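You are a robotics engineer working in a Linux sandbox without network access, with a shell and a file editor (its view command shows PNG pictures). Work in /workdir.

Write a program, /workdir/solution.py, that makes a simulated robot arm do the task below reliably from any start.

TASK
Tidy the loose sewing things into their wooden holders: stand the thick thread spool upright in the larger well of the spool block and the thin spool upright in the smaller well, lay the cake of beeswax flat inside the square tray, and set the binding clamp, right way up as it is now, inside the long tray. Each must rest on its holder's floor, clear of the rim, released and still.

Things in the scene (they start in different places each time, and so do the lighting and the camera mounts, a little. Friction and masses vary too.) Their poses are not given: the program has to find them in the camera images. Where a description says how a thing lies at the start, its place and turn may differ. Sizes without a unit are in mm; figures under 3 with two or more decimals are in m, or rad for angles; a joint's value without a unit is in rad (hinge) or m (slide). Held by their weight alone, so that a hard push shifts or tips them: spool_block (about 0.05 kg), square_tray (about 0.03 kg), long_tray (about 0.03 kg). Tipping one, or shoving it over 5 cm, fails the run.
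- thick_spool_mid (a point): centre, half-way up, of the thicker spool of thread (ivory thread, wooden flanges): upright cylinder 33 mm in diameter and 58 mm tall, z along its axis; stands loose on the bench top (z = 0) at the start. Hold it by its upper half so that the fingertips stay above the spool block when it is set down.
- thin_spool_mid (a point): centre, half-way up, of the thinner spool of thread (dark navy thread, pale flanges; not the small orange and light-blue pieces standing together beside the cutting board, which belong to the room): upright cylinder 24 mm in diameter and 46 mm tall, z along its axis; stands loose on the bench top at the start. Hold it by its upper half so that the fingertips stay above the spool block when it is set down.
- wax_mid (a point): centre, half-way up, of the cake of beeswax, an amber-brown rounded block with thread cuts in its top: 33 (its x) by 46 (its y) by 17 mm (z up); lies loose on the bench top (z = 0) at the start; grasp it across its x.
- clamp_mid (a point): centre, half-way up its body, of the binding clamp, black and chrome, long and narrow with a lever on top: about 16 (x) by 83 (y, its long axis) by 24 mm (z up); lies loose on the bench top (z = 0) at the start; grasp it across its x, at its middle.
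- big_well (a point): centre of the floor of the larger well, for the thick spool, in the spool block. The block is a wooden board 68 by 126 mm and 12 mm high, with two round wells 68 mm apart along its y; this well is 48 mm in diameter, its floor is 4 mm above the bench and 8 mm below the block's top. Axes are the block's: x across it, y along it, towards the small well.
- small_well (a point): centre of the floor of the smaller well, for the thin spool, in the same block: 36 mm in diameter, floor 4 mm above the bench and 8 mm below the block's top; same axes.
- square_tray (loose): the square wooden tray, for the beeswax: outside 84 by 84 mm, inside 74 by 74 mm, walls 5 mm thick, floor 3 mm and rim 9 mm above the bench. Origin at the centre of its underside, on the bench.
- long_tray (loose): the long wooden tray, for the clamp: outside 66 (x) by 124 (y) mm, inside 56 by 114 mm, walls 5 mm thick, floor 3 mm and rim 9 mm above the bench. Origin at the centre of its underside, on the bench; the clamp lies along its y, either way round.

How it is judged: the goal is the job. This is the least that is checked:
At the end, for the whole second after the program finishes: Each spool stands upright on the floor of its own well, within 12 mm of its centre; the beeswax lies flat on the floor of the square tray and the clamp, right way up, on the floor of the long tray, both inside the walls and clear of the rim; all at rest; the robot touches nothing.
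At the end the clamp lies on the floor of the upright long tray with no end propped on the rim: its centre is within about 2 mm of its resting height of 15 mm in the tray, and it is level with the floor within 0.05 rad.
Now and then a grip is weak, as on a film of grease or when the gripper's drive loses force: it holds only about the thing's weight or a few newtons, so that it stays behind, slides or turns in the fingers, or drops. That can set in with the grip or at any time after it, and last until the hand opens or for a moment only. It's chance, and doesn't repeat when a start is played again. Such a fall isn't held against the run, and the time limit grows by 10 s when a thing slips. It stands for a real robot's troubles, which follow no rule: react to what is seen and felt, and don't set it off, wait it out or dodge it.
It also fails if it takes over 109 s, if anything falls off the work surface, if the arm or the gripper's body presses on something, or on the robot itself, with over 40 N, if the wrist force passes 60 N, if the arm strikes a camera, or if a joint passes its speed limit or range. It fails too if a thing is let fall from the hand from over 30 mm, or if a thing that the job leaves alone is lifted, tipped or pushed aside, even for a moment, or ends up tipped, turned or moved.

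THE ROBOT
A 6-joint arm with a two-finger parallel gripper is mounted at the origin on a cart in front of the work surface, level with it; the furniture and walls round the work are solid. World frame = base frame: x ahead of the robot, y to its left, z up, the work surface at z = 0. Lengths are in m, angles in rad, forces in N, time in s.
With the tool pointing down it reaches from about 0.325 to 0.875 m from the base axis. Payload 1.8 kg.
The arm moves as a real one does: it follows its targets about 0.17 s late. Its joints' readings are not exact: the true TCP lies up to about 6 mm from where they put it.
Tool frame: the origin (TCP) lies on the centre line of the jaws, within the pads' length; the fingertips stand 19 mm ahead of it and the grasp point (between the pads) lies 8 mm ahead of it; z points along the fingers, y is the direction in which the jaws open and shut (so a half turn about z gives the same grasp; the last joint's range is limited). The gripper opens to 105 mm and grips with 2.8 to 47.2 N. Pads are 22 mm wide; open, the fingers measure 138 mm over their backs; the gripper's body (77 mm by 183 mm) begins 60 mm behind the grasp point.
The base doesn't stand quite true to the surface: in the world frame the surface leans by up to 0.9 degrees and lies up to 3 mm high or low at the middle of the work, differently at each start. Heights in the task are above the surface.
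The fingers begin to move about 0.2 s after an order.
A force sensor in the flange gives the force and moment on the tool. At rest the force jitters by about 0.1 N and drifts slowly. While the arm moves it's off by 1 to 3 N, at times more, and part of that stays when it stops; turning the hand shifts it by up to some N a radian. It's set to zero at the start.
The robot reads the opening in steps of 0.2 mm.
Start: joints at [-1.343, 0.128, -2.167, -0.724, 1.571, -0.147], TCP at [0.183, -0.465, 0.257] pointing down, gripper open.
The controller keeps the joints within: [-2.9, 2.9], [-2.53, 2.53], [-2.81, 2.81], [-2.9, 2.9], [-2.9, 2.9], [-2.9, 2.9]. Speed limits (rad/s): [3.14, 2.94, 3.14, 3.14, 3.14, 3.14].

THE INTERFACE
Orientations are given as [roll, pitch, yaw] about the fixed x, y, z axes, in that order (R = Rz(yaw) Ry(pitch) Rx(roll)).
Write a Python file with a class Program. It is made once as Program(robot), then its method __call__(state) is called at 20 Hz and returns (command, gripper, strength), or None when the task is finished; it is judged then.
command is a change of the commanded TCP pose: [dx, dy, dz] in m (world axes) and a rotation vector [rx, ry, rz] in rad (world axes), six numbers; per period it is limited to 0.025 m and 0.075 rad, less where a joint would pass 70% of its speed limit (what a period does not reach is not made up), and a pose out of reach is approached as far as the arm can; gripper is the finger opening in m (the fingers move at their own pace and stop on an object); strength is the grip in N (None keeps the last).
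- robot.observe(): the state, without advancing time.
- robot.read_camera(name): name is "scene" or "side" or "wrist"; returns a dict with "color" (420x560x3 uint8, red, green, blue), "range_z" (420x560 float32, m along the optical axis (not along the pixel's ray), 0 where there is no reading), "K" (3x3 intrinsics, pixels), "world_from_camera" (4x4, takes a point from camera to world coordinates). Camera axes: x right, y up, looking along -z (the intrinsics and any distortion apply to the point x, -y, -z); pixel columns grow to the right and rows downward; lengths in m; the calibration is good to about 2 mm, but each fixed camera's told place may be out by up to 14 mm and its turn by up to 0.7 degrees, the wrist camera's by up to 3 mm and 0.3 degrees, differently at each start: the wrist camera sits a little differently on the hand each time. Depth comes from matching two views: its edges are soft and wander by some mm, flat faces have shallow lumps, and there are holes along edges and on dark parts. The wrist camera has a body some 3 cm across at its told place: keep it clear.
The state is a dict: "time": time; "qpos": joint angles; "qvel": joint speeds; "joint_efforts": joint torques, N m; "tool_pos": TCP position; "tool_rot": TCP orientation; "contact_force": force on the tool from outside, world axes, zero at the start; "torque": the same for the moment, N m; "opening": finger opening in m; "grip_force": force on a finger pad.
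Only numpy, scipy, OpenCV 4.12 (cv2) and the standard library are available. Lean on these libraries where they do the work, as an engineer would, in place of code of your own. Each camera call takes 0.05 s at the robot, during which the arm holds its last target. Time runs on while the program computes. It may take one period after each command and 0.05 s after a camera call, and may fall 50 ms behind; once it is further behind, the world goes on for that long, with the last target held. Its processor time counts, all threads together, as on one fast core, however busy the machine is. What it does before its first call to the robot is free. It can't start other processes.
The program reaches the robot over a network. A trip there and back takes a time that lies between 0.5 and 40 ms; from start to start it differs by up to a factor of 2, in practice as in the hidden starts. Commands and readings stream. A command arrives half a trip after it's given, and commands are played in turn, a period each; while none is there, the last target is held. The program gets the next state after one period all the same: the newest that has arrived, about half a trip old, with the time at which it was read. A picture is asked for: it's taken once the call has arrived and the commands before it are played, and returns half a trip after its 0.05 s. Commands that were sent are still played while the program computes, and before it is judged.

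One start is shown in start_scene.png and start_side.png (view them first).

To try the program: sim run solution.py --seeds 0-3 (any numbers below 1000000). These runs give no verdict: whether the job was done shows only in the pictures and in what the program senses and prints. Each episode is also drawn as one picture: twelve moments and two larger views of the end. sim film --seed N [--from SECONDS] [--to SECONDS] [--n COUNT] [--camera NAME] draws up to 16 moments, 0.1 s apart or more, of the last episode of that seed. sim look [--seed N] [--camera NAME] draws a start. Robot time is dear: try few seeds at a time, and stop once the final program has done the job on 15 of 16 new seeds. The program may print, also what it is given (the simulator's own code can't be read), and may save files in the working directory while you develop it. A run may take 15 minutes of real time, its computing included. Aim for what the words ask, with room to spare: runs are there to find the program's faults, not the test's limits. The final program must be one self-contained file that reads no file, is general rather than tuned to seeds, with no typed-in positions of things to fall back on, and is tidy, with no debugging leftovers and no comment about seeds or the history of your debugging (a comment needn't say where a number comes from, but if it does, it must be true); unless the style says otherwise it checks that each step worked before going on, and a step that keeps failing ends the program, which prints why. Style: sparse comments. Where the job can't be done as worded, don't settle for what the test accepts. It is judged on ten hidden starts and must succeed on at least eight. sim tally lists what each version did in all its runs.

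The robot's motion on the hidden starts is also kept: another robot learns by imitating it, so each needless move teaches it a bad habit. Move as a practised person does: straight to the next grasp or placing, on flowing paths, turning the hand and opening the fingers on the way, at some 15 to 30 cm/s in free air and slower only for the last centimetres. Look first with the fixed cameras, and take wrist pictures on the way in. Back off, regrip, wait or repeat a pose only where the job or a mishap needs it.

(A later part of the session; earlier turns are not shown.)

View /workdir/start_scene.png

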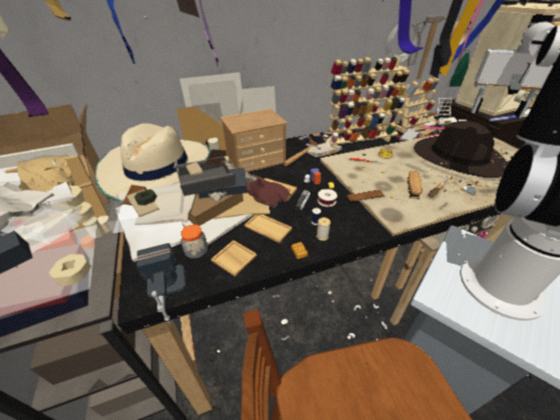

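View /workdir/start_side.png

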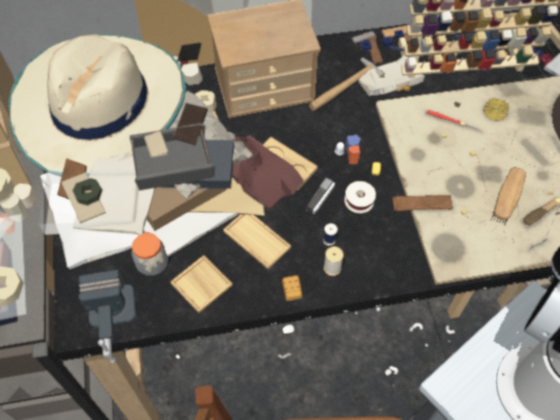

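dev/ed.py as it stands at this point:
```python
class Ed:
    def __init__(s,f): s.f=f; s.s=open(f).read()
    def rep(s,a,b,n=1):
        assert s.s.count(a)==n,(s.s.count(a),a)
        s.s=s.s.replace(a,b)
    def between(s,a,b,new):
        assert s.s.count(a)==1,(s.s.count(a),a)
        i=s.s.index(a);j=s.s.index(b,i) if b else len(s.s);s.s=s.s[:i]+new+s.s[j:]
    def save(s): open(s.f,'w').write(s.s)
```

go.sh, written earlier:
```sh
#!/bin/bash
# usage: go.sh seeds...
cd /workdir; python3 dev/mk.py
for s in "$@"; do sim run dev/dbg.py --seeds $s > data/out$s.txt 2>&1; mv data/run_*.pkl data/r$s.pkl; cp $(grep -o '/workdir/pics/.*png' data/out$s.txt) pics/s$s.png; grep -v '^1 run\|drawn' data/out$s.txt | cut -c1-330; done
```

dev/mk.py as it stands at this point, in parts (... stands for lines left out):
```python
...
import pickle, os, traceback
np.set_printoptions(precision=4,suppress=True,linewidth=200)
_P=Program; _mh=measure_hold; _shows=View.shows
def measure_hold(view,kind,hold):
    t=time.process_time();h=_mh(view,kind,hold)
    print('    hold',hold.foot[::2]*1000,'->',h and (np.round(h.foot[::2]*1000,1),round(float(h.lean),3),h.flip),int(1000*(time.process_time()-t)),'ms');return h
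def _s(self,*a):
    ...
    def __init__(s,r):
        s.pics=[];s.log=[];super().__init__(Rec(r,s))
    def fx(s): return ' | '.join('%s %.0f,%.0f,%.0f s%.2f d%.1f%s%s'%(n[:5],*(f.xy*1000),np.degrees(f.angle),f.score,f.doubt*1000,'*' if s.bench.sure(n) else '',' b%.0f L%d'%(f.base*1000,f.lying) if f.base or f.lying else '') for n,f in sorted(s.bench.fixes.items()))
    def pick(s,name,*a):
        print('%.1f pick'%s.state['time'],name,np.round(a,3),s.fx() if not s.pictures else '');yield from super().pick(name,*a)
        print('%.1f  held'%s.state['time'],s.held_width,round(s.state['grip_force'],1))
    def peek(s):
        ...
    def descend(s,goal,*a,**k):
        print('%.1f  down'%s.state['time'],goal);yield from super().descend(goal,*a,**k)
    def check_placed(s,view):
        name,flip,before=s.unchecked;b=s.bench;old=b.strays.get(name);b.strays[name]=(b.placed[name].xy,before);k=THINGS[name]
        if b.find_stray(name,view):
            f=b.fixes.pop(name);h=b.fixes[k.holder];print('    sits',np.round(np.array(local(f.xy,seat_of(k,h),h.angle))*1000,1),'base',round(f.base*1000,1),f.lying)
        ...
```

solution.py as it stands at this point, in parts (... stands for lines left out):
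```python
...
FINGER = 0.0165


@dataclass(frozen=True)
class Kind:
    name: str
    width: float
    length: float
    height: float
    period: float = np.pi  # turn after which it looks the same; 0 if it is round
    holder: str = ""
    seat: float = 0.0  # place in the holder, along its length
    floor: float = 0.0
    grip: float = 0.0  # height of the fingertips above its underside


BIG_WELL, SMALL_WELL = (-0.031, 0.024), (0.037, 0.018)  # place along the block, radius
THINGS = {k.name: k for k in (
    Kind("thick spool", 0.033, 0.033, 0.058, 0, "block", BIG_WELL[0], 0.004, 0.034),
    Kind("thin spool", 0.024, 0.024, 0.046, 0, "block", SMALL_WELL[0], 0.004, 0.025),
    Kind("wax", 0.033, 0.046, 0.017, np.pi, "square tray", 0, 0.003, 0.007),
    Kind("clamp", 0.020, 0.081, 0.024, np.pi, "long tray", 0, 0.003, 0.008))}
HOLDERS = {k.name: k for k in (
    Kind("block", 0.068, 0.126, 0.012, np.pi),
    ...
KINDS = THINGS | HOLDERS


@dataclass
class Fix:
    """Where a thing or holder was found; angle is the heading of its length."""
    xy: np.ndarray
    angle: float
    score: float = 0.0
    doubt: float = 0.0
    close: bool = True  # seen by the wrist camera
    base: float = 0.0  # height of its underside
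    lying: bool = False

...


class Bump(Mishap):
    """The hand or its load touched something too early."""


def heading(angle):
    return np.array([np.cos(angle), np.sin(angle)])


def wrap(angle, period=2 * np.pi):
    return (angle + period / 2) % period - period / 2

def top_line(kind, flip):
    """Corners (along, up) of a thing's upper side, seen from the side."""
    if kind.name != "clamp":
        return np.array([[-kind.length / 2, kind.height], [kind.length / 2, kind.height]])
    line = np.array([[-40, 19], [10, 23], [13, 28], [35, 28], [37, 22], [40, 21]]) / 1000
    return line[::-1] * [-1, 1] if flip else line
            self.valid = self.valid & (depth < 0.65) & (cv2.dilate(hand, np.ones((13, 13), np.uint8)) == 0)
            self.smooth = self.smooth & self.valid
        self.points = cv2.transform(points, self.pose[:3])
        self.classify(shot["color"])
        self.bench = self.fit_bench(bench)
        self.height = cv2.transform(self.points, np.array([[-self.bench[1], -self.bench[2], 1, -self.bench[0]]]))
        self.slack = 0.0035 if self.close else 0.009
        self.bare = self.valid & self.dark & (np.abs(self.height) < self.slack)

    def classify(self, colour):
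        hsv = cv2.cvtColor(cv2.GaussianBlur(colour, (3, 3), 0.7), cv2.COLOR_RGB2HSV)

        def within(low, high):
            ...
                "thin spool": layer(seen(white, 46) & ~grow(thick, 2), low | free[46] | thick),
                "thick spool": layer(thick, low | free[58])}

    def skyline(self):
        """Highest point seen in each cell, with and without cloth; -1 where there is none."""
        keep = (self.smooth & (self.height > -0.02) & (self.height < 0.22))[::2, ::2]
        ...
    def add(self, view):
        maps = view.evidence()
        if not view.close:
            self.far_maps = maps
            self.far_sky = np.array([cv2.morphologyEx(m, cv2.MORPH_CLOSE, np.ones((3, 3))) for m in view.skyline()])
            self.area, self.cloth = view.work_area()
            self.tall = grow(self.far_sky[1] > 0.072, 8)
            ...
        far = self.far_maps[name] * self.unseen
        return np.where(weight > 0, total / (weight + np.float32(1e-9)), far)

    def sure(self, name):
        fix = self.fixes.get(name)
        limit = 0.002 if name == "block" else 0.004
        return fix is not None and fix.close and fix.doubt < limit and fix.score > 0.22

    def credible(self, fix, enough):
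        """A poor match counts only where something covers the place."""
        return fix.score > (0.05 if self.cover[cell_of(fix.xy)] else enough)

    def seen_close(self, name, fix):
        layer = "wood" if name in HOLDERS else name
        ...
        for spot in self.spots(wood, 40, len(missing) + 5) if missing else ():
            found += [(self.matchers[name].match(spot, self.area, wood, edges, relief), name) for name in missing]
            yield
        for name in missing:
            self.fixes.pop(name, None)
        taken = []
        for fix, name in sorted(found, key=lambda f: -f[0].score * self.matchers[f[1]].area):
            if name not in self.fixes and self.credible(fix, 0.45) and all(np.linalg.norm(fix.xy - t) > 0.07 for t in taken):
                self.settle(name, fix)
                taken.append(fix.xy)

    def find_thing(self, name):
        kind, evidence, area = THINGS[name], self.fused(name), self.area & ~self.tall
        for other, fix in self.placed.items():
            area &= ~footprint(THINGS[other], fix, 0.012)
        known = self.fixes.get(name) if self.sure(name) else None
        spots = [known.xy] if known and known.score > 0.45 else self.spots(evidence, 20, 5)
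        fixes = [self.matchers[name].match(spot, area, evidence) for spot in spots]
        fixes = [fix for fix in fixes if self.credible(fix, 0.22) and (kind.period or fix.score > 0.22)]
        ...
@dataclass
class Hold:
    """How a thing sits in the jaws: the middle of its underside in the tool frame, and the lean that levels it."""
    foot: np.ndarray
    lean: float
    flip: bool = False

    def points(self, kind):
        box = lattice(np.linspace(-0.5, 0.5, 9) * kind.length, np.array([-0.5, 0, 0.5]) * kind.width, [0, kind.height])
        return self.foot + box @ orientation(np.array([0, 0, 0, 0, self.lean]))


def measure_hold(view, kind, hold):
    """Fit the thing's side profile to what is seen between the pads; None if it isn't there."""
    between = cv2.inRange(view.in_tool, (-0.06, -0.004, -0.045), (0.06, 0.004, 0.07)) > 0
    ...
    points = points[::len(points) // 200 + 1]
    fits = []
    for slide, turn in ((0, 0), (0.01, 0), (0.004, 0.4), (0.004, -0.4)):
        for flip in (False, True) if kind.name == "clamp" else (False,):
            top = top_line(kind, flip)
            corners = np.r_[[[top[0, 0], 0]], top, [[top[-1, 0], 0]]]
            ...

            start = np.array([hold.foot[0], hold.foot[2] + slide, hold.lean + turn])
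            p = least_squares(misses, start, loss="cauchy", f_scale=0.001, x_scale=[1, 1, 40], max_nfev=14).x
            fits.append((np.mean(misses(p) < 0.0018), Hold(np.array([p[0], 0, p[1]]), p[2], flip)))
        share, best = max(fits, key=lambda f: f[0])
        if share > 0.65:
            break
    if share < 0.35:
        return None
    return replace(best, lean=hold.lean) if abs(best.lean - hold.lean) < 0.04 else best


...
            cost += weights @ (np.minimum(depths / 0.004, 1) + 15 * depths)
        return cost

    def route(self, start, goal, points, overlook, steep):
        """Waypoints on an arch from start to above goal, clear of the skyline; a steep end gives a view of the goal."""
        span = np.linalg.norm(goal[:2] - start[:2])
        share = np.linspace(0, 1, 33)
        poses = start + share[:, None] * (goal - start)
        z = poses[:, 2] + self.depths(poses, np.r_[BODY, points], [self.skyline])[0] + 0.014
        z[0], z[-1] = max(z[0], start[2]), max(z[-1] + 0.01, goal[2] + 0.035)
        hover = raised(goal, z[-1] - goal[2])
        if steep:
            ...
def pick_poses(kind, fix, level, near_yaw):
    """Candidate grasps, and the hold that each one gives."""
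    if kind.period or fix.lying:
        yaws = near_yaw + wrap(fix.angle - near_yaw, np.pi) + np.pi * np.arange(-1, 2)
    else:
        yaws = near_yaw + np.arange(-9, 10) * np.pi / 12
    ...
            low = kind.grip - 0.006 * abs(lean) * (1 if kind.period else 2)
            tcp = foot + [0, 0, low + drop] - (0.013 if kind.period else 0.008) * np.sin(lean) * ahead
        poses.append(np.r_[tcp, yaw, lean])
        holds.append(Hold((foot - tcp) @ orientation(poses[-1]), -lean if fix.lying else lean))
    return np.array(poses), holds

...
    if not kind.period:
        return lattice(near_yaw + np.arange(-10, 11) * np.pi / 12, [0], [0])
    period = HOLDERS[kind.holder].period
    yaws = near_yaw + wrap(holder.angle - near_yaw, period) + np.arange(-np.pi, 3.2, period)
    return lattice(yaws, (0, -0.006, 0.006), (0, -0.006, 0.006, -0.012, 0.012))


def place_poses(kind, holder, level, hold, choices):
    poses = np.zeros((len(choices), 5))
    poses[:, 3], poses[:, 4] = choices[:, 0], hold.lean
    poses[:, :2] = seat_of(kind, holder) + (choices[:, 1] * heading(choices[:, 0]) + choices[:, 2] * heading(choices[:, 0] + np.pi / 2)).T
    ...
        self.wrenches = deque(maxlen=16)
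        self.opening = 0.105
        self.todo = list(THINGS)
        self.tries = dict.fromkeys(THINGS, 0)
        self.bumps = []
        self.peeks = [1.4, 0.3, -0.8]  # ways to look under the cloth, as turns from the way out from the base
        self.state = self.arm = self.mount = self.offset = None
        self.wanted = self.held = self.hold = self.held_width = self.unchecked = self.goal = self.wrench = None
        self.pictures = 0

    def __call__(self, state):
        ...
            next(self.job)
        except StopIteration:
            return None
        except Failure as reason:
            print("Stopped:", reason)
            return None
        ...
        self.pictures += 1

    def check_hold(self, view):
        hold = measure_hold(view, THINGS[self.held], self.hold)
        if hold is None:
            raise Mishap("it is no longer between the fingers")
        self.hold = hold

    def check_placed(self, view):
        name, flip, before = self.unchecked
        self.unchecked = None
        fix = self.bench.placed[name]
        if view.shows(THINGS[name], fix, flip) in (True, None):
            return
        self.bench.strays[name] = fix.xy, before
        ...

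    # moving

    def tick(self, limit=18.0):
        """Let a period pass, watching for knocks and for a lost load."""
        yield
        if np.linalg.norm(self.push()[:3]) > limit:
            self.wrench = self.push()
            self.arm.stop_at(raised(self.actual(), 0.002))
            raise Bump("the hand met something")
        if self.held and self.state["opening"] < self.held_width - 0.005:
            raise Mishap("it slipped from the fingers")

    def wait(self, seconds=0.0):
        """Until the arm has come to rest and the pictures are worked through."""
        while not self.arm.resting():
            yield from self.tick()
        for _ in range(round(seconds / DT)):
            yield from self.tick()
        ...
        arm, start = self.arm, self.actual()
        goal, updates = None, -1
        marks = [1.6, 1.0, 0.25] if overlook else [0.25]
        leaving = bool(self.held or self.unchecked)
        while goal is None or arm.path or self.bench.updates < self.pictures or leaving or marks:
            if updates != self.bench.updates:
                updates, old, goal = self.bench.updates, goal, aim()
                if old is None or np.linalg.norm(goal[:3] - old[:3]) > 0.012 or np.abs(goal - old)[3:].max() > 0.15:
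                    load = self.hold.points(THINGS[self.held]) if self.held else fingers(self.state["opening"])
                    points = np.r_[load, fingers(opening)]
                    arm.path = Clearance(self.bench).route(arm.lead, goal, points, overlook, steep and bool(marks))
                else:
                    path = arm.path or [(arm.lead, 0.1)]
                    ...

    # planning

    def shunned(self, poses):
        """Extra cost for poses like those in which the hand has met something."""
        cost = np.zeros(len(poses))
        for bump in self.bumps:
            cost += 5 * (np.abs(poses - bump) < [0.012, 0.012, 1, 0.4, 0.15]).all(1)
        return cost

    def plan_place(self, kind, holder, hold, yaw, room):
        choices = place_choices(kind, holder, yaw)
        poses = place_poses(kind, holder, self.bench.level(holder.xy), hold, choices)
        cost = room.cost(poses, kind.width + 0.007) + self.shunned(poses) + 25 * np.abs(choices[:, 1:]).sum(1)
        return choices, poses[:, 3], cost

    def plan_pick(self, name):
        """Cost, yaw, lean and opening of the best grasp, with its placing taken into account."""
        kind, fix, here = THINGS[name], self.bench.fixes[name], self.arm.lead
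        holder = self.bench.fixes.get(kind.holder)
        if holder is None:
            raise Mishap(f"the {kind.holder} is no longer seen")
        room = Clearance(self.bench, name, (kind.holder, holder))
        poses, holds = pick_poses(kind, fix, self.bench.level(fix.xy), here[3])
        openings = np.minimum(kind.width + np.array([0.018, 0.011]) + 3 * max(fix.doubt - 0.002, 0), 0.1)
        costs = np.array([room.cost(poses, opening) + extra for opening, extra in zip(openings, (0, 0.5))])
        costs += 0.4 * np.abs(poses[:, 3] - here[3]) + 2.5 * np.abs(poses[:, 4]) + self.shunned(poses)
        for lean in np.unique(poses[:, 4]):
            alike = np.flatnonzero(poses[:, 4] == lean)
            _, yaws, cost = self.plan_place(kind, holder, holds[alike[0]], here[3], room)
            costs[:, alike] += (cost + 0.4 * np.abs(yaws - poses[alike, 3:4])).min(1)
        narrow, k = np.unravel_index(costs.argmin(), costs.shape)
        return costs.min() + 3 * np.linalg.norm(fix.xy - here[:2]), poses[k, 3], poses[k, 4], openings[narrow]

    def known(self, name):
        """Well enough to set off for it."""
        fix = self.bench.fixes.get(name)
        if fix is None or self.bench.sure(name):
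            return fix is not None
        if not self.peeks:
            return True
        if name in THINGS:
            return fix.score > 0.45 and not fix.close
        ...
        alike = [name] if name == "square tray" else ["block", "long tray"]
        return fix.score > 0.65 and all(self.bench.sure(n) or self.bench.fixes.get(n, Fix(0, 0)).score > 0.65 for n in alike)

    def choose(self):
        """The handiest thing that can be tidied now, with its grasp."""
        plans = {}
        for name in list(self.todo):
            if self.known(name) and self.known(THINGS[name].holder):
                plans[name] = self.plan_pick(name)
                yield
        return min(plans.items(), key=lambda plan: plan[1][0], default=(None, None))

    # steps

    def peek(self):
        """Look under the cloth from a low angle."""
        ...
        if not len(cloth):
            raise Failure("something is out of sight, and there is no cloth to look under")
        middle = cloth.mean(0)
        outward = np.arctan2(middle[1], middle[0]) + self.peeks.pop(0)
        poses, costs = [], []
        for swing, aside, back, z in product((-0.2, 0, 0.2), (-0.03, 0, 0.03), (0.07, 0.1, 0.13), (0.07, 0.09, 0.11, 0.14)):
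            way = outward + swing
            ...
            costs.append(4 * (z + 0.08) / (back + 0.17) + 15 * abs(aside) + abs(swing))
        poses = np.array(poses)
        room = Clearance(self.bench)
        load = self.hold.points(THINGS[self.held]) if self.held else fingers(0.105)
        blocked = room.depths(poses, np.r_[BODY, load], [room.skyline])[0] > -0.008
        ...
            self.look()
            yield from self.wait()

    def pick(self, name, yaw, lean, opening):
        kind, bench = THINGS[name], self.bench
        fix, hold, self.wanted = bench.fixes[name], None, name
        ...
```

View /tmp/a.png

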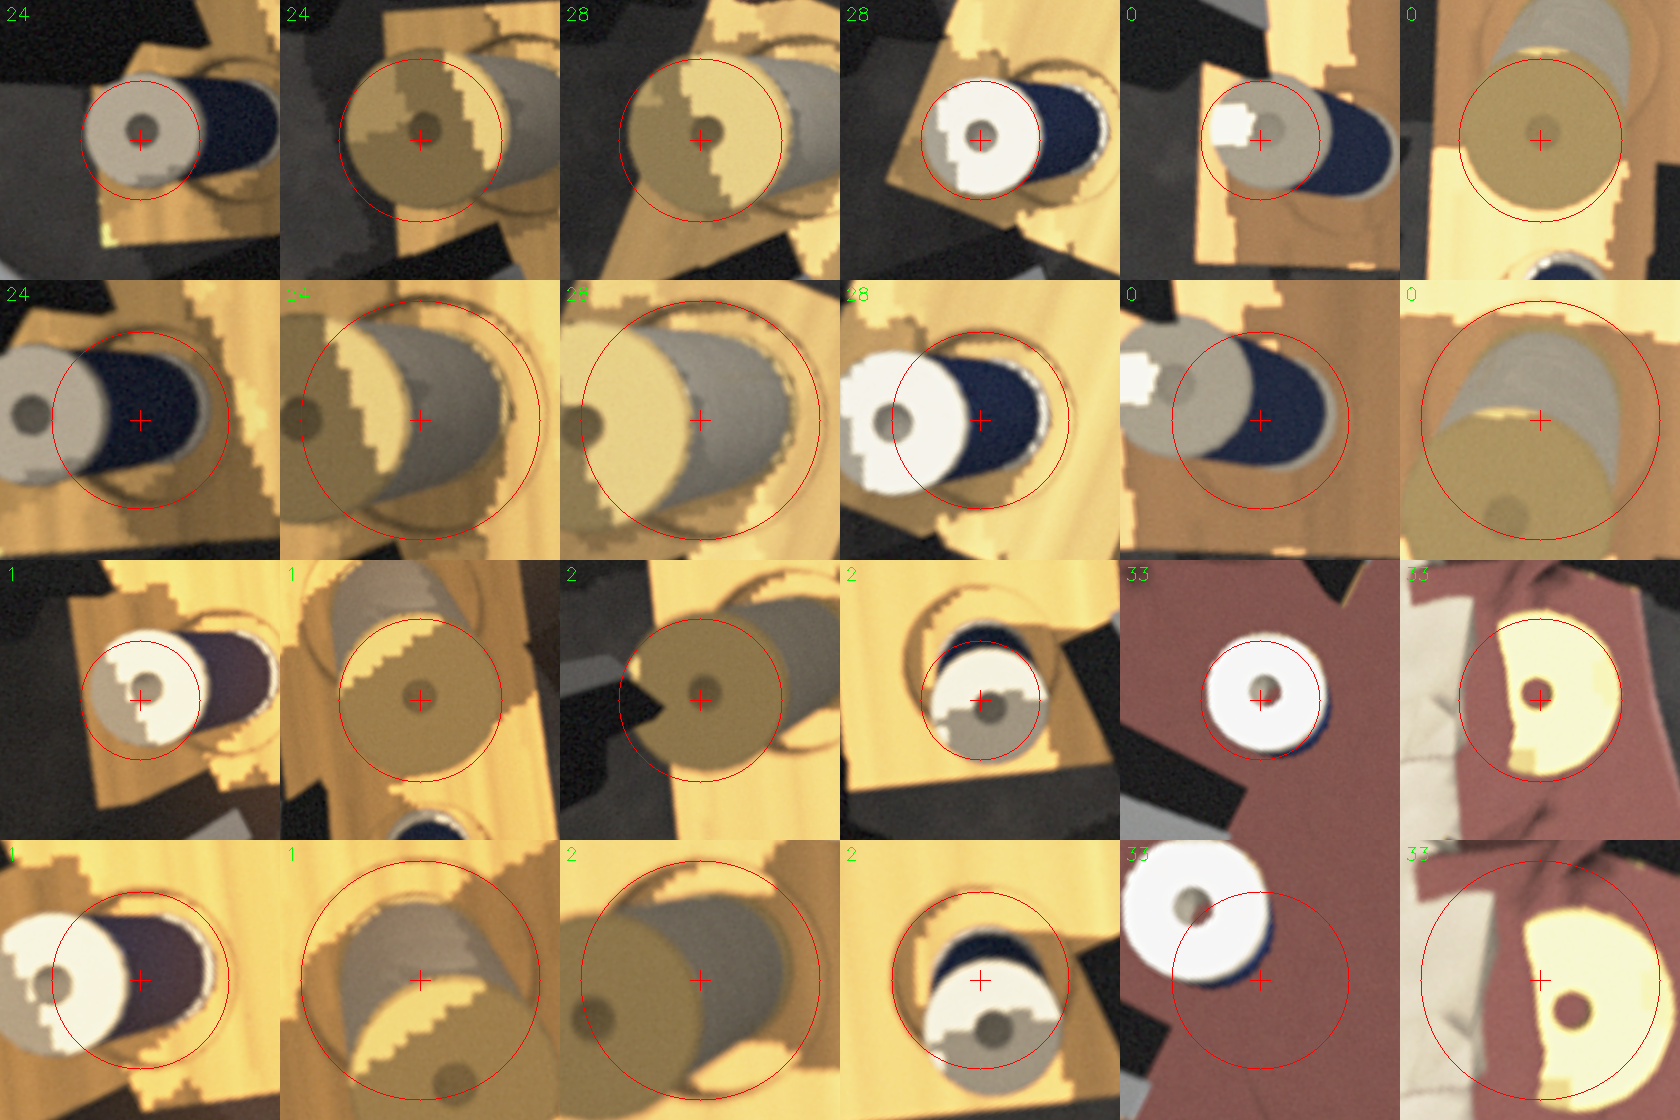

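```bash
cd /workdir/dev; cat > t3.py <<'E'
import sys,pickle,numpy as np,cv2,glob,re
sys.path.insert(0,'..');import solution as S
for f in sorted(glob.glob('../data/r*.pkl'))+['../data/sv11.pkl']:
    p,l=pickle.load(open(f,'rb'));B=S.Bench();v=S.View(p[1],np.zeros(3))
    for _ in B.update(v,['holders']):pass
    g=p[1]['color'][...,0];bh=cv2.morphologyEx(cv2.GaussianBlur(p[1]['color'][...,2],(3,3),.7),cv2.MORPH_BLACKHAT,np.ones((5,5)))
    bg=cv2.morphologyEx(cv2.GaussianBlur(p[1]['color'][...,1],(3,3),.7),cv2.MORPH_BLACKHAT,np.ones((5,5)))*~S.grow(~v.wood,1)
    m=cv2.warpPerspective(bg,v.homography(.008),S.GRID[::-1],flags=cv2.WARP_INVERSE_MAP)
    print(f,[(n,(x.xy*1000).round().tolist(),round(float(x.score),2),np.percentile(m[S.footprint(S.KINDS[n],x,-.011)],[90,97]).round().tolist()) for n,x in B.fixes.items() if n!='square tray'])
E
python3 t3.py; grep -h '^    end' ../data/out{0,1,2,3,8,13,24,28,33,34}.txt 2>/dev/null| cut -c1-90
```

```text
../data/r0.pkl [('block', [524.0, 315.0], 0.99, [2.0, 4.0]), ('long tray', [682.0, -3.0], 0.86, [26.0, 39.0])]
../data/r1.pkl [('block', [535.0, 306.0], 0.99, [4.0, 7.0]), ('long tray', [528.0, 173.0], 0.81, [29.0, 47.0])]
../data/r13.pkl [('block', [521.0, 308.0], 0.99, [3.0, 5.0]), ('long tray', [678.0, -40.0], 0.87, [32.0, 55.0])]
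../data/r2.pkl [('block', [596.0, 300.0], 0.96, [19.0, 41.0]), ('long tray', [653.0, -50.0], 0.91, [8.0, 9.0])]
../data/r24.pkl [('block', [707.0, -30.0], 1.0, [1.0, 2.0]), ('long tray', [545.0, 285.0], 0.92, [24.0, 57.0])]
../data/r28.pkl [('block', [534.0, 304.0], 0.98, [3.0, 4.0]), ('long tray', [524.0, 161.0], 0.92, [33.0, 54.0])]
../data/r3.pkl [('block', [574.0, 289.0], 0.99, [2.0, 2.0]), ('long tray', [630.0, 106.0], 0.17, [0.0, 2.0])]
../data/r33.pkl [('block', [533.0, 314.0], 0.98, [3.0, 5.0])]
../data/r34.pkl [('block', [525.0, 310.0], 0.94, [23.0, 46.0]), ('long tray', [573.0, 209.0], 0.87, [2.0, 2.0])]
../data/r8.pkl [('block', [573.0, 159.0], 0.83, [2.0, 4.0])]
../data/sv11.pkl [('block', [600.0, 293.0], 0.88, [20.0, 37.0]), ('long tray', [589.0, 183.0], 0.87, [6.0, 10.0])]
    end 27.0 block 689,-7,178 s1.47 d0.1* | long  531,310,171 s1.01 d0.2* | squar 587,198,
    end 26.0 block 531,181,188 s1.10 d0.1* | long  539,314,1 s1.08 d0.2* | squar 649,-49,-
    end 21.9 block 576,288,186 s1.14 d0.3* | long  632,-63,175 s1.01 d0.2* | squar 526,155
    end 29.0 block 635,108,158 s0.61 d0.2* | long  571,293,1 s1.40 d0.1* | squar 617,-59,8
    end 23.1 block 599,296,168 s1.08 d0.2* | long  579,178,176 s1.21 d0.2* | squar 658,62,
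    end 26.3 block 686,-35,173 s1.29 d0.2* | long  529,311,5 s1.44 d0.2* | squar 528,186,8
    end 58.5 block 536,297,184 s1.45 d0.2* | clamp 623,112,110 s0.21 d1.8 | long  700,-20,
    end 32.6 block 524,159,159 s1.13 d0.1* | long  533,299,6 s1.21 d0.2* | squar 684,-38,8
    end 29.9 block 684,87,182 s0.57 d0.6* | long  542,314,172 s1.22 d0.2* | squar 540,151,
    end 29.5 block 527,313,200 s1.23 d0.2* | long  582,210,3 s1.08 d0.1* | squar 709,110,8
```

```bash
cd /workdir/dev; python3 - <<'E'
from ed import Ed
e=Ed('../solution.py')
# wells seen from afar
e.rep("        self.classify(shot[\"color\"])\n","        self.colour = cv2.GaussianBlur(shot[\"color\"], (3, 3), 0.7)\n        self.classify()\n")
e.rep("def classify(self, colour):\n        hsv = cv2.cvtColor(cv2.GaussianBlur(colour, (3, 3), 0.7), cv2.COLOR_RGB2HSV)","def classify(self):\n        hsv = cv2.cvtColor(self.colour, cv2.COLOR_RGB2HSV)")
e.rep("    def skyline(self):",'''    def dark_lines(self):
        """Cells with thin dark lines on wood, such as the walls of the wells."""
        contrast = cv2.morphologyEx(self.colour[..., 1], cv2.MORPH_BLACKHAT, np.ones((5, 5))) * ~grow(~self.wood, 1)
        return cv2.warpPerspective(contrast, self.homography(0.008), GRID[::-1], flags=cv2.WARP_INVERSE_MAP) > 20

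    def skyline(self):''')
e.rep("            self.far_maps = maps\n","            self.far_maps = maps | {\"lines\": view.dark_lines()}\n")
e.between("        for name in missing:\n            self.fixes.pop","    def find_thing",'''        for name in missing:
            self.fixes.pop(name, None)
        taken = []
        for fix, name in sorted(found, key=lambda f: -self.merit(*f)):
            if name not in self.fixes and self.credible(fix, 0.45) and all(np.linalg.norm(fix.xy - t) > 0.07 for t in taken):
                self.settle(name, fix)
                taken.append(fix.xy)

    def merit(self, fix, name):
        """From afar only its wells tell the block from the long tray."""
        wells = self.far_maps["lines"][footprint(HOLDERS[name], fix, -0.011)].mean() > 0.025
        return fix.score * self.matchers[name].area * (1.2 if wells == (name == "block") else 1)

''')
e.between("        if not self.peeks:\n            return True","    def choose",'''        return not self.peeks or (fix.score > 0.7 if name in HOLDERS else fix.score > 0.45 and not fix.close)

''')
e.between("    def sure(self","    def credible",'''    def sure(self, name):
        fix = self.fixes.get(name)
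        if fix is None or not fix.close:
            return False
        if name == "block":
            return fix.score > 0.25 and fix.doubt < 0.002
        return fix.score > 0.22 and fix.doubt < 0.004 or fix.score > 0.13 and fix.doubt < 0.0025

''')
# crosswise grasps
e.rep('''    grip: float = 0.0  # height of the fingertips above its underside
''','''    grip: float = 0.0  # height of the fingertips above its underside
    turn: float = 0.0  # from its own length to the one given here

    def crosswise(self):
        """The same thing, to be taken by its ends."""
        return replace(self, width=self.length, length=self.width, turn=np.pi / 2)
''')
e.rep('''    if kind.name != "clamp":
''','''    if kind.name != "clamp" or kind.turn:
''')
e.rep('0.020, 0.081, 0.024, np.pi','0.020, 0.081, 0.023, np.pi')
e.rep('''    foot: np.ndarray
    lean: float
''','''    kind: Kind
    foot: np.ndarray
    lean: float
''')
e.rep("    def points(self, kind):\n","    def points(self):\n        kind = self.kind\n")
e.rep("self.hold.points(THINGS[self.held])","self.hold.points()",2)
e.rep("def measure_hold(view, kind, hold):","def measure_hold(view, hold):")
e.rep("    fits = []\n    for slide","    kind, fits = hold.kind, []\n    for slide")
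e.rep('if kind.name == "clamp" else (False,)','if kind == THINGS["clamp"] else (False,)')
e.rep("Hold(np.array([p[0], 0, p[1]]), p[2], flip)","Hold(kind, np.array([p[0], 0, p[1]]), p[2], flip)")
e.rep("abs(best.lean - hold.lean) < 0.04","abs(best.lean - hold.lean) < (0.04 if kind.length * kind.height > 0.001 else 0.08)")
e.rep("measure_hold(view, THINGS[self.held], self.hold)","measure_hold(view, self.hold)")
e.rep("wrap(fix.angle - near_yaw, np.pi)","wrap(fix.angle + kind.turn - near_yaw, np.pi)")
e.rep("holds.append(Hold((foot","holds.append(Hold(kind, (foot")
e.rep("wrap(holder.angle - near_yaw, period) + np.arange(-np.pi, 3.2, period)\n    return lattice(yaws, (0, -0.006, 0.006), (0, -0.006, 0.006, -0.012, 0.012))",
"wrap(holder.angle + kind.turn - near_yaw, period) + np.arange(-np.pi, 3.2, period)\n    shifts = (0, -0.006, 0.006), (0, -0.006, 0.006, -0.011, 0.011)\n    return lattice(yaws, *(shifts[::-1] if kind.turn else shifts))")
e.rep("def place_poses(kind, holder, level, hold, choices):\n    poses = np.zeros((len(choices), 5))","def place_poses(holder, level, hold, choices):\n    kind, poses = hold.kind, np.zeros((len(choices), 5))")
e.rep("        name, flip, before = self.unchecked\n        self.unchecked = None\n        fix = self.bench.placed[name]\n        if view.shows(THINGS[name], fix, flip) in (True, None):",
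"        hold, before = self.unchecked\n        name, self.unchecked = hold.kind.name, None\n        fix = self.bench.placed[name]\n        if view.shows(hold.kind, replace(fix, angle=fix.angle + hold.kind.turn), hold.flip) in (True, None):")
e.between("    def tick(self","    def wait(self",'''    def tick(self, limit=18.0):
        """Let a period pass, watching for knocks and for a failing grip."""
        yield
        if np.linalg.norm(self.push()[:3]) > limit:
            bump = Bump("the hand met something")
            bump.wrench = self.push()
            self.arm.stop_at(raised(self.actual(), 0.002))
            raise bump
        if self.held and self.state["opening"] < self.held_width - 0.005:
            raise Mishap("it slipped from the fingers")
        if self.held and self.minding_grip and self.state["grip_force"] < GRIP / 2:
            raise WeakGrip("the grip has gone weak")

''')
e.rep('''    """The hand or its load touched something too early."""
''','''    """The hand or its load touched something too early."""
    wrench = None


class WeakGrip(Mishap):
    """The pads no longer press as ordered."""
''')
e.rep("z[0], z[-1] = max(z[0], start[2]), max","z[0], z[-1] = max(z[0], start[2], lift), max")
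e.rep("points, overlook, steep):","points, lift, overlook, steep):")
e.rep("route(arm.lead, goal, points, overlook,","route(arm.lead, goal, points, lift, overlook,")
e.rep("        leaving = bool(self.held or self.unchecked)\n","        leaving = bool(self.held or self.unchecked)\n        lift = min(start[2], self.bench.level(start[:2]) + 0.055) + 0.035 if self.held else 0\n")
e.between("    def shunned(self","    def known(self",'''    def shunned(self, poses):
        """Extra cost for poses like those in which the hand has met something."""
        cost = np.zeros(len(poses))
        for bump in self.bumps:
            turn = poses[:, 3] - bump[3]
            alike = (np.abs(wrap(turn, np.pi)) < 0.4) & (np.abs(poses[:, 4] * np.cos(turn) - bump[4]) < 0.12)
            cost += 20 * (alike & (np.linalg.norm(poses[:, :2] - bump[:2], axis=1) < 0.012))
        return cost

    def plan_place(self, holder, hold, yaw, room):
        choices = place_choices(hold.kind, holder, yaw)
        poses = place_poses(holder, self.bench.level(holder.xy), hold, choices)
        cost = room.cost(poses, hold.kind.width + 0.007) + self.shunned(poses) + 25 * np.abs(choices[:, 1:]).sum(1)
        return choices, cost

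    def plan_pick(self, name, holder):
        """The best grasp, with its placing taken into account."""
        fix, here, grasps = self.bench.fixes[name], self.arm.lead, []
        room = Clearance(self.bench, name, (THINGS[name].holder, holder))
        for kind in [THINGS[name]] + [THINGS[name].crosswise()] * bool(THINGS[name].period):
            poses, holds = pick_poses(kind, fix, self.bench.level(fix.xy), here[3])
            openings = np.minimum(kind.width + np.array([0.018, 0.011]) + 3 * max(fix.doubt - 0.002, 0), 0.105)
            costs = np.array([room.cost(poses, opening) + extra for opening, extra in zip(openings, (0, 0.5))])
            costs += 0.4 * np.abs(poses[:, 3] - here[3]) + 3 * np.abs(poses[:, 4]) + 5 * bool(kind.turn)
            costs += self.shunned(poses) + 3 * np.linalg.norm(fix.xy - here[:2])
            for lean in np.unique(poses[:, 4]):
                alike = np.flatnonzero(poses[:, 4] == lean)
                choices, cost = self.plan_place(holder, holds[alike[0]], here[3], room)
                costs[:, alike] += (cost + 0.4 * np.abs(choices[:, 0] - poses[alike, 3:4])).min(1)
            narrow, k = np.unravel_index(costs.argmin(), costs.shape)
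            grasps.append(Grasp(costs.min(), kind, poses[k, 3], poses[k, 4], openings[narrow]))
            if costs.min() < 6:
                break
        return min(grasps, key=lambda grasp: grasp.cost)

''')
e.rep("def measure_hold(",'''@dataclass
class Grasp:
    cost: float
    kind: Kind
    yaw: float
    lean: float
    opening: float


def measure_hold(''')
e.between("    def choose(self","    # steps",'''    def choose(self):
        """The grasp of the handiest thing that can be tidied now, and its holder."""
        options = []
        for name in list(self.todo):
            if self.known(name) and self.known(THINGS[name].holder):
                holder = self.bench.fixes[THINGS[name].holder]
                options.append((self.plan_pick(name, holder), holder))
                yield
        return min(options, key=lambda option: option[0].cost, default=(None, None))

''')
e.rep("        outward = np.arctan2(middle[1], middle[0]) + self.peeks.pop(0)\n",'''        if self.peeks[0] > 1 and all(self.known(THINGS[name].holder) for name in self.todo):
            self.peeks[:2] = self.peeks[1::-1]  # small things show best from the front, where the cloth is high
        outward = np.arctan2(middle[1], middle[0]) + self.peeks.pop(0)
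''')
e.between("    def pick(self, name",None,'''    def close_fingers(self):
        """Grip, and give the width at which the fingers stop."""
        start, self.opening = self.state["opening"], 0.0
        widths = deque(maxlen=3)
        for _ in range(30):
            yield
            widths.append(self.state["opening"])
            if len(widths) == 3 and np.ptp(widths) < 0.0005 and widths[0] < start - 0.002:
                break
        return widths[-1]

    def let_go(self):
        for _ in range(20):
            if self.state["opening"] > self.held_width + 0.002:
                return
            yield
        raise Failure("the fingers won't open")

    def pick(self, grasp, holder):
        bench, name = self.bench, grasp.kind.name
        fix, hold, self.wanted = bench.fixes.get(name), None, name
        if fix is None:
            raise Mishap("it is no longer seen")

        def aim():
            nonlocal fix, hold
            seen = bench.fixes.get(name)
            if seen and np.linalg.norm(seen.xy - fix.xy) < 0.05 and seen.lying == fix.lying:
                fix = seen
            poses, holds = pick_poses(grasp.kind, fix, bench.level(fix.xy), grasp.yaw)
            k = np.abs(poses[:, 3:] - [grasp.yaw, grasp.lean]).sum(1).argmin()
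            hold = holds[k]
            return poses[k]

        goal = yield from self.travel(aim, grasp.opening, overlook=not self.pictures, steep=not bench.sure(name))
        if not bench.sure(name) and not (fix.close and self.known(name)):
            yield from self.wait(0.1)
            self.look()
            yield from self.wait()
            goal = aim()
        if fix is not bench.fixes.get(name) or not (fix.close and self.known(name)):
            raise Mishap("it is not clearly seen from above")
        if Clearance(bench, name).cost(goal[None], grasp.opening)[0] > 3:
            grasp = self.plan_pick(name, holder)
            if np.abs(aim() - goal).max() > 0.01:
                goal = yield from self.travel(aim, grasp.opening)
        self.opening = grasp.opening
        for _ in range(20):
            if abs(self.state["opening"] - grasp.opening) > 0.015:
                yield from self.tick()
        try:
            yield from self.descend(goal, 0.012)
        except Bump:
            if self.actual()[2] > goal[2] + 0.004:
                self.bumps.append(goal)
                raise
        self.held_width = yield from self.close_fingers()
        bench.forget(name)
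        bench.strays[name] = fix.xy, grow(bench.heights()[1], 2)
        if abs(self.held_width - grasp.kind.width + 0.002) > 0.005:
            self.opening = grasp.opening
            yield from self.let_go()
            raise Mishap(f"the fingers closed to {self.held_width * 1000:.0f} mm")
        self.held, self.taken_at = name, self.actual()
        self.hold = replace(hold, foot=hold.foot + (goal - self.taken_at)[:3] @ orientation(goal) * [1, 0, 1])

    def free_spot(self):
        """The nearest pose that sets the held thing down on the bare bench, if there is one."""
        bench, lead, room = self.bench, self.arm.lead, Clearance(self.bench)
        steps = lattice(*[np.linspace(-0.06, 0.06, 9)] * 2, [0])[:, :2]
        poses = np.tile([0, 0, 0, lead[3], self.hold.lean], (len(steps), 1))
        poses[:, :2] = lead[:2] + steps
        poses[:, 2] = bench.level(poses[:, :2]) - (orientation(poses[0]) @ self.hold.foot)[2]
        free = room.depths(poses, self.hold.points(), room.rings[1:2])[0] < 0.005
        free &= (~grow(~bench.area | bench.cover | bench.unseen, 12))[cell_of(poses[:, :2])]
        cost = 100 * ~free + room.cost(poses, self.held_width + 0.014) + 30 * np.linalg.norm(steps, axis=1)
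        return poses[cost.argmin()] if cost.min() < 4 else None

    def regrip(self):
        """Set the thing down before it falls, and take hold of it anew."""
        name, goal = self.held, self.taken_at
        if np.linalg.norm(self.actual()[:2] - goal[:2]) < 0.008:
            self.arm.stop_at(self.actual())
        else:
            goal = self.free_spot()
            if goal is None:
                return
            self.arm.path = [(np.r_[goal[:2], self.arm.lead[2], goal[3:]], 0.2)]
            while self.arm.path:
                yield from self.tick()
        try:
            yield from self.descend(goal, 0.012)
        except Bump:
            if self.actual()[2] > goal[2] + 0.025:
                raise
        self.held, self.opening = None, self.held_width + 0.014
        self.bench.strays[name] = goal[:2], self.bench.strays[name][1]
        yield from self.let_go()
        self.wrenches.clear()
        yield from self.descend(goal, 0.012)
        if abs((yield from self.close_fingers()) - self.held_width) > 0.003:
            self.opening = self.held_width + 0.018
            yield from self.wait(0.5)
            raise Mishap("it has shifted between the fingers")
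        self.held, self.taken_at = name, self.actual()

    def carry(self, aim):
        """Bring the held thing to above its seat."""
        holder = self.hold.kind.holder
        for regrips in range(4):
            self.minding_grip = regrips < 3
            try:
                goal = yield from self.travel(aim, self.held_width, steep=not self.bench.sure(holder))
                break
            except WeakGrip as weak:
                print(f"The {self.held}: {weak}.")
                self.minding_grip = False
                if np.linalg.norm(aim()[:2] - self.arm.lead[:2]) > 0.07:
                    yield from self.regrip()
        self.minding_grip = False
        if not self.bench.sure(holder):
            while self.peeks and not self.bench.sure(holder):
                yield from self.peek()
            if holder not in self.bench.fixes:
                raise Failure(f"can't find the {holder}")
            goal = yield from self.travel(aim, self.held_width)
        return goal

    def place(self, holder):
        bench, name, kind = self.bench, self.held, self.hold.kind
        nudge, choice, self.wanted = np.zeros(5), None, "holders"

        def aim():
            nonlocal holder, choice
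            if self.known(kind.holder):
                holder = bench.fixes[kind.holder]
            room = Clearance(bench, placing=(kind.holder, holder))
            choices, cost = self.plan_place(holder, self.hold, self.arm.lead[3] if choice is None else choice[0], room)
            cost += 0.4 * np.abs(choices[:, 0] - self.arm.lead[3])
            if choice is not None:
                cost[np.abs(choices - choice).sum(1).argmin()] -= 0.6
            choice = choices[cost.argmin()]
            return place_poses(holder, bench.level(holder.xy), self.hold, choice[None])[0] + nudge

        for _ in range(5):
            goal = yield from self.carry(aim)
            hold = self.hold
            try:
                yield from self.descend(goal, 0.014, press=0.0005)
                break
            except Bump as bump:
                gap, force, moment = self.actual()[2] - goal[2], bump.wrench[:3], bump.wrench[3:]
            if gap < 0.004:
                break
            print(f"The {name} was stopped {gap * 1000:.0f} mm above its seat.")
            lever = orientation(goal) @ (hold.foot + [0, 0, FLANGE])
            touch = (lever[2] * force[:2] + [-moment[1], moment[0]]) / max(force[2], 1) - lever[:2]
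            yield from self.back_off(0.03)
            self.look()
            if np.linalg.norm(self.hold.foot - hold.foot) > gap / 2:
                continue
            if gap < 0.012 and np.linalg.norm(touch) < max(kind.length, kind.width) / 2 + 0.012:
                nudge[:2] -= (0.008 if kind.period else 0.005) * touch / np.linalg.norm(touch)
            else:
                self.bumps.append(goal)
        else:
            raise Failure(f"the {name} won't go down into the {kind.holder}")
        self.held, self.opening = None, self.held_width + (0.007 if kind.period else 0.014)
        self.unchecked = hold, grow(bench.heights()[1], 2)
        bench.placed[name] = Fix((goal[:3] + orientation(goal) @ hold.foot)[:2], goal[3] - kind.turn, base=kind.floor)
        self.todo.remove(name)

    def find_again(self, name):
        """Look down on the place where a thing got loose, from higher up if need be."""
        bench, arm = self.bench, self.arm
        if self.held:
            bench.strays[name] = self.actual()[:2], bench.strays[name][1]
        self.held, self.wanted, self.minding_grip = None, name, False
        self.opening = max(self.opening, self.held_width + 0.018)
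        last = bench.strays[name][0]
        for xy, height in ((last, 0.11), (last, 0.26), (CELL_XY[bench.area].mean(0), 0.32)):
            goal = np.r_[xy, height, arm.lead[3], 0]
            arm.path = Clearance(bench).route(arm.lead, raised(goal, -0.035), fingers(0.105), 0.09, False, False)
            self.wrenches.clear()
            yield from self.wait(0.1)
            self.look()
            yield from self.wait()
            if bench.sure(name):
                break
            self.opening = 0.105
        if bench.sure(name) and self.seated(name):
            bench.placed[name] = bench.fixes[name]
            self.todo.remove(name)

    def tidy_one(self, grasp, holder):
        name = grasp.kind.name
        try:
            yield from self.pick(grasp, holder)
            yield from self.place(holder)
        except Mishap as mishap:
            print(f"The {name}: {mishap}.")
            self.mishaps[name] += 1
            if self.mishaps[name] > 4:
                raise Failure(f"too many mishaps with the {name}")
            if name in self.bench.strays and name not in self.bench.fixes:
                yield from self.find_again(name)
            else:
                yield from self.back_off(0.04)

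    def tidy(self):
        self.mount, self.offset = calibrate_wrist(self.robot.read_camera("wrist"), self.state)
        view = View(self.robot.read_camera("side"), np.zeros(3))
        for _ in self.bench.update(view, [*THINGS, "holders"]):
            pass
        while self.todo or self.unchecked:
            grasp, holder = yield from self.choose()
            if self.unchecked:
                yield from self.let_go()
            if grasp:
                yield from self.tidy_one(grasp, holder)
            elif self.todo and self.peeks:
                yield from self.peek()
            elif self.unchecked:
                self.arm.path = [(raised(self.arm.lead, 0.07), 0.18)]
                yield from self.wait(0.1)
                self.look()
                yield from self.wait()
            else:
                missing = {n for name in self.todo for n in (name, THINGS[name].holder) if n not in self.bench.fixes}
                raise Failure(f"can't find the {' or the '.join(missing)}")
''')
e.rep("self.tries = dict","self.mishaps = dict")
e.rep("self.unchecked = self.goal = self.wrench = None\n","self.taken_at = self.unchecked = None\n        self.minding_grip = False\n")
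e.rep("except Failure as reason:","except (Failure, Mishap) as reason:")
e.save()
e=Ed('mk.py')
e.rep("def measure_hold(view,kind,hold):\n    t=time.process_time();h=_mh(view,kind,hold)","def measure_hold(view,hold):\n    t=time.process_time();h=_mh(view,hold)")
e.rep("def pick(s,name,*a):","def pick(s,g,*a):")
e.rep("name,np.round(a,3),s.fx() if not s.pictures else '');yield from super().pick(name,*a)","g.kind.name,'X' if g.kind.turn else '',np.round([g.cost,g.yaw,g.lean,g.opening],3),s.fx() if not s.pictures or g.kind.name in s.bench.strays else '');yield from super().pick(g,*a)")
e.rep("name,flip,before=s.unchecked;","hold,before=s.unchecked;name=hold.kind.name;")
e.save()
E
./go.sh 24 4 5 6 7 | grep -v ' hold \|shows True\| held\|released'
```

```text
seed 24: ran (32.07 s, 0.16 s of it while the program computed)
  peaks (forces smoothed over 0.04 s; joint_speed as a share of its limit): {'wrist_N': 3.22, 'joint_speed': 0.57}
  printed:
    0.4 pick thick spool  [ 1.84  -1.196  0.     0.051] block 545,285,185 s0.96 d1.0 | clamp 608,51,76 s0.17 d2.5 | long  707,-30,-0 s0.99 d0.7 | squar 542,172,84 s0.99 d1.5 | thick 450,88,0 s0.76 d0.3 | thin  433,160,0 s0.81 d0.5 | wax 523,73,70 s0.89 d1.9
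    3.5  down [ 0.445   0.0972  0.0508 -1.196   0.    ]
    6.5  down [ 0.5688  0.298   0.0578 -1.196   0.    ]
    7.6 pick thin spool  [ 0.686 -1.458  0.     0.042] 
        sits [1.4 1.3] base 3.6 False
    8.6  down [ 0.4264  0.1676  0.0411 -1.4578  0.    ]
    10.7  down [ 0.5006  0.293   0.0477 -1.4578  0.    ]
    11.8 pick wax  [ 1.033 -1.891  0.     0.051] 
        sits [-1.4  1. ] base 3.5 False
    13.0  down [ 0.5125  0.0849  0.0232 -1.8835  0.    ]
    15.0  down [ 0.5285  0.1804  0.0287 -1.6892  0.    ]
    16.0 peek block 537,297,184 s1.18 d0.2* | long  700,-20,-0 s0.98 d0.8 | squar 535,182,83 s1.14 d0.2*
        sits [-3.5  5.9] base 1.9 False
       at [ 0.4835  0.0136  0.07   -2.7    -0.5   ] [-0.25  1.11 -2.51 -2.45  1.88  2.51]
    18.1 peek block 537,297,184 s1.18 d0.2* | clamp 622,112,111 s0.18 d3.6 | long  700,-19,-1 s1.19 d1.0* | squar 534,182,83 s1.14 d0.1*
       at [ 0.4967  0.2123  0.07    2.4832 -0.5   ] [ 0.42  0.92 -2.27 -1.87  1.13 -2.12]
    23.1 pick clamp X [14.271  0.358  0.25   0.1  ] 
    24.8  down [0.6196 0.1124 0.0254 0.3575 0.25  ]
    28.2  down [ 0.694  -0.0065  0.0292 -1.5913  0.25  ]
        sits [-5.9  8.4] base 2.0 False
        shows False
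    end 30.8 block 536,296,184 s1.18 d0.2* | clamp 694,-12,177 s1.00 d1.0* b2 L0 | long  700,-21,-1 s1.19 d0.2* | squar 534,182,83 s1.14 d0.1*
seed 4: ran (25.27 s, 0.1 s of it while the program computed)
  peaks (forces smoothed over 0.04 s; joint_speed as a share of its limit): {'wrist_N': 8.32, 'joint_speed': 0.47}
  printed:
    0.4 pick thin spool  [ 1.791 -1.196  0.     0.042] block 553,300,195 s0.95 d1.0 | clamp 627,-3,0 s0.49 d1.8 | long  632,-77,-0 s0.77 d1.7 | squar 628,82,87 s0.13 d2.7 | thick 500,127,0 s0.71 d1.2 | thin  433,77,0 s0.82 d1.1 | wax 402,170,11 s0.90 d1.6
    3.3  down [ 0.4329  0.08    0.0452 -1.196   0.    ]
    6.4  down [ 0.5166  0.2949  0.0463 -1.196   0.    ]
    7.4 pick thick spool  [ 0.504 -1.196  0.     0.051] 
        sits [-0.9  0.6] base 3.8 False
    8.3  down [ 0.5011  0.1273  0.0521 -1.196   0.    ]
    10.8  down [ 0.5829  0.3104  0.0557 -1.196   0.    ]
    11.8 pick wax  [ 2.714  0.169 -0.25   0.051] 
        sits [0.5 1. ] base 3.9 False
    13.2  down [ 0.407   0.1706  0.0272  0.154  -0.25  ]
    16.3  down [ 0.631   0.0769  0.028  -1.6627 -0.25  ]
    17.5 pick clamp  [4.629 0.    0.25  0.031] 
        shows None
    19.6  down [ 0.6266  0.      0.026  -0.0084  0.25  ]
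    21.7  down [ 0.6366 -0.0859  0.0299  0.0022  0.25  ]
        sits [ 12.1 -12.9] base 2.4 False
    end 24.0 block 552,303,194 s1.30 d0.2* | long  632,-75,0 s1.38 d0.3* | squar 631,84,85 s0.32 d0.2*
seed 5: ran (24.71 s, 0.12 s of it while the program computed)
  peaks (forces smoothed over 0.04 s; joint_speed as a share of its limit): {'wrist_N': 3.87, 'joint_speed': 0.48}
  printed:
    0.4 pick thin spool  [ 1.854 -1.196  0.     0.042] block 687,-12,190 s0.92 d1.2 | clamp 443,35,50 s0.84 d0.8 | squar 549,361,82 s0.98 d2.0 | thick 425,190,0 s0.90 d1.0 | thin  569,-52,0 s0.88 d1.3 | wax 500,110,134 s0.91 d0.7
    3.2  down [ 0.5683 -0.0536  0.0378 -1.196   0.    ]
    5.3  down [ 0.6476 -0.0182  0.0429 -1.196   0.    ]
    6.3 pick wax  [ 1.13  -0.81   0.     0.051] 
        sits [0.3 0.3] base 3.6 False
    7.9  down [ 0.4974  0.1075  0.0221 -0.7249  0.    ]
    11.0  down [ 0.5492  0.3583  0.029  -0.1324  0.    ]
    12.0 pick thick spool  [ 0.844 -0.656  0.     0.051] 
        sits [-1.1 -3.8] base 2.0 False
    13.0  down [ 0.4224  0.1892  0.0498 -0.656   0.    ]
    16.1  down [ 0.7133 -0.0075  0.0506 -0.656   0.    ]
    17.1 pick clamp  [3.748 0.873 0.25  0.038] 
        sits [-0.9  1.8] base 3.6 False
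    18.6  down [0.4329 0.0275 0.0233 0.8727 0.25  ]
    21.1  down [ 0.6231  0.0828  0.0271 -0.0684  0.25  ]
        shows None
    end 23.4 block 682,-12,190 s1.38 d0.2* | long  627,94,176 s0.53 d0.3* | squar 547,358,82 s1.24 d0.3*
seed 6: ran (26.71 s, 0.1 s of it while the program computed)
  peaks (forces smoothed over 0.04 s; joint_speed as a share of its limit): {'wrist_N': 7.65, 'joint_speed': 0.48}
  printed:
    0.3 pick wax  [ 2.768 -2.193  0.     0.051] block 640,102,172 s0.18 d3.9 | clamp 455,127,35 s0.56 d0.6 | long  521,234,5 s0.98 d1.6 | squar 555,340,85 s0.99 d1.1 | thick 434,50,0 s0.88 d1.3 | thin  408,190,0 s0.74 d1.0 | wax 607,-35,54 s0.78 d1.5
    3.3  down [ 0.5968 -0.0406  0.0232 -2.1855  0.    ]
    7.0  down [ 0.5448  0.3317  0.0283 -1.6137  0.    ]
    8.1 pick clamp  [1.793 0.611 0.    0.038] 
        sits [-2.5 -0.2] base 2.1 False
    10.1  down [0.4474 0.12   0.027  0.6109 0.    ]
    12.2  down [0.5111 0.2275 0.0296 0.1111 0.    ]
    13.2 pick thin spool  [0.366 0.111 0.    0.042] 
        sits [3.  0.8] base 2.4 False
    14.6  down [0.3979 0.1826 0.0448 0.1111 0.    ]
    The thin spool: the grip has gone weak.
    16.1  down [0.3977 0.182  0.0449 0.1111 0.    ]
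    16.3  down [0.3977 0.182  0.0449 0.1111 0.    ]
    17.9  down [0.5996 0.1049 0.0443 0.1111 0.    ]
    19.2 pick thick spool  [1.086 0.111 0.    0.051] 
        sits [-3.3 -1.4] base 4.1 False
    20.3  down [0.4275 0.0425 0.0535 0.1111 0.    ]
    23.0  down [0.6683 0.0985 0.0536 0.8965 0.    ]
        sits [-2.  -0.8] base 4.1 False
    end 25.4 block 636,100,173 s0.37 d0.3* | long  511,229,6 s1.58 d0.1* | squar 545,337,87 s1.07 d0.2*
seed 7: ran (24.07 s, 0.08 s of it while the program computed)
  peaks (forces smoothed over 0.04 s; joint_speed as a share of its limit): {'wrist_N': 7.3, 'joint_speed': 0.34}
  printed:
    0.3 pick thick spool  [ 2.027 -1.196  0.     0.051] block 643,-17,167 s0.89 d2.5 | clamp 490,242,175 s0.86 d1.1 | long  555,322,175 s0.96 d1.3 | squar 627,130,6 s0.13 d2.7 | thick 408,172,0 s0.85 d0.3 | thin  479,185,0 s0.77 d1.4 | wax 538,133,2 s0.83 d1.1
    3.6  down [ 0.4075  0.1625  0.0508 -1.196   0.    ]
    7.0  down [ 0.6704 -0.0334  0.0524 -1.196   0.    ]
    8.1 pick thin spool  [ 0.851 -1.196  0.     0.042] 
        sits [-2.7  3.9] base 4.1 False
    9.5  down [ 0.4776  0.1748  0.0429 -1.196   0.    ]
    12.0  down [ 0.6031 -0.0187  0.0432 -1.196   0.    ]
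    13.0 pick clamp  [ 1.295 -0.083  0.     0.038] 
        sits [-2.1  1.9] base 3.9 False
    14.5  down [ 0.4879  0.2373  0.0266 -0.0839  0.    ]
    16.5  down [ 0.5516  0.3135  0.0308 -0.061   0.    ]
    17.5 pick wax  [3.955 0.009 0.25  0.051] 
        sits [-0.5  2.5] base 2.6 False
    18.5  down [0.5324 0.1232 0.0241 0.0091 0.25  ]
    20.5  down [0.6235 0.1171 0.0279 0.0985 0.25  ]
        shows None
    end 22.8 block 639,-26,169 s1.36 d0.2* | long  554,313,176 s1.11 d0.2* | squar 631,118,6 s0.33 d0.4*
```

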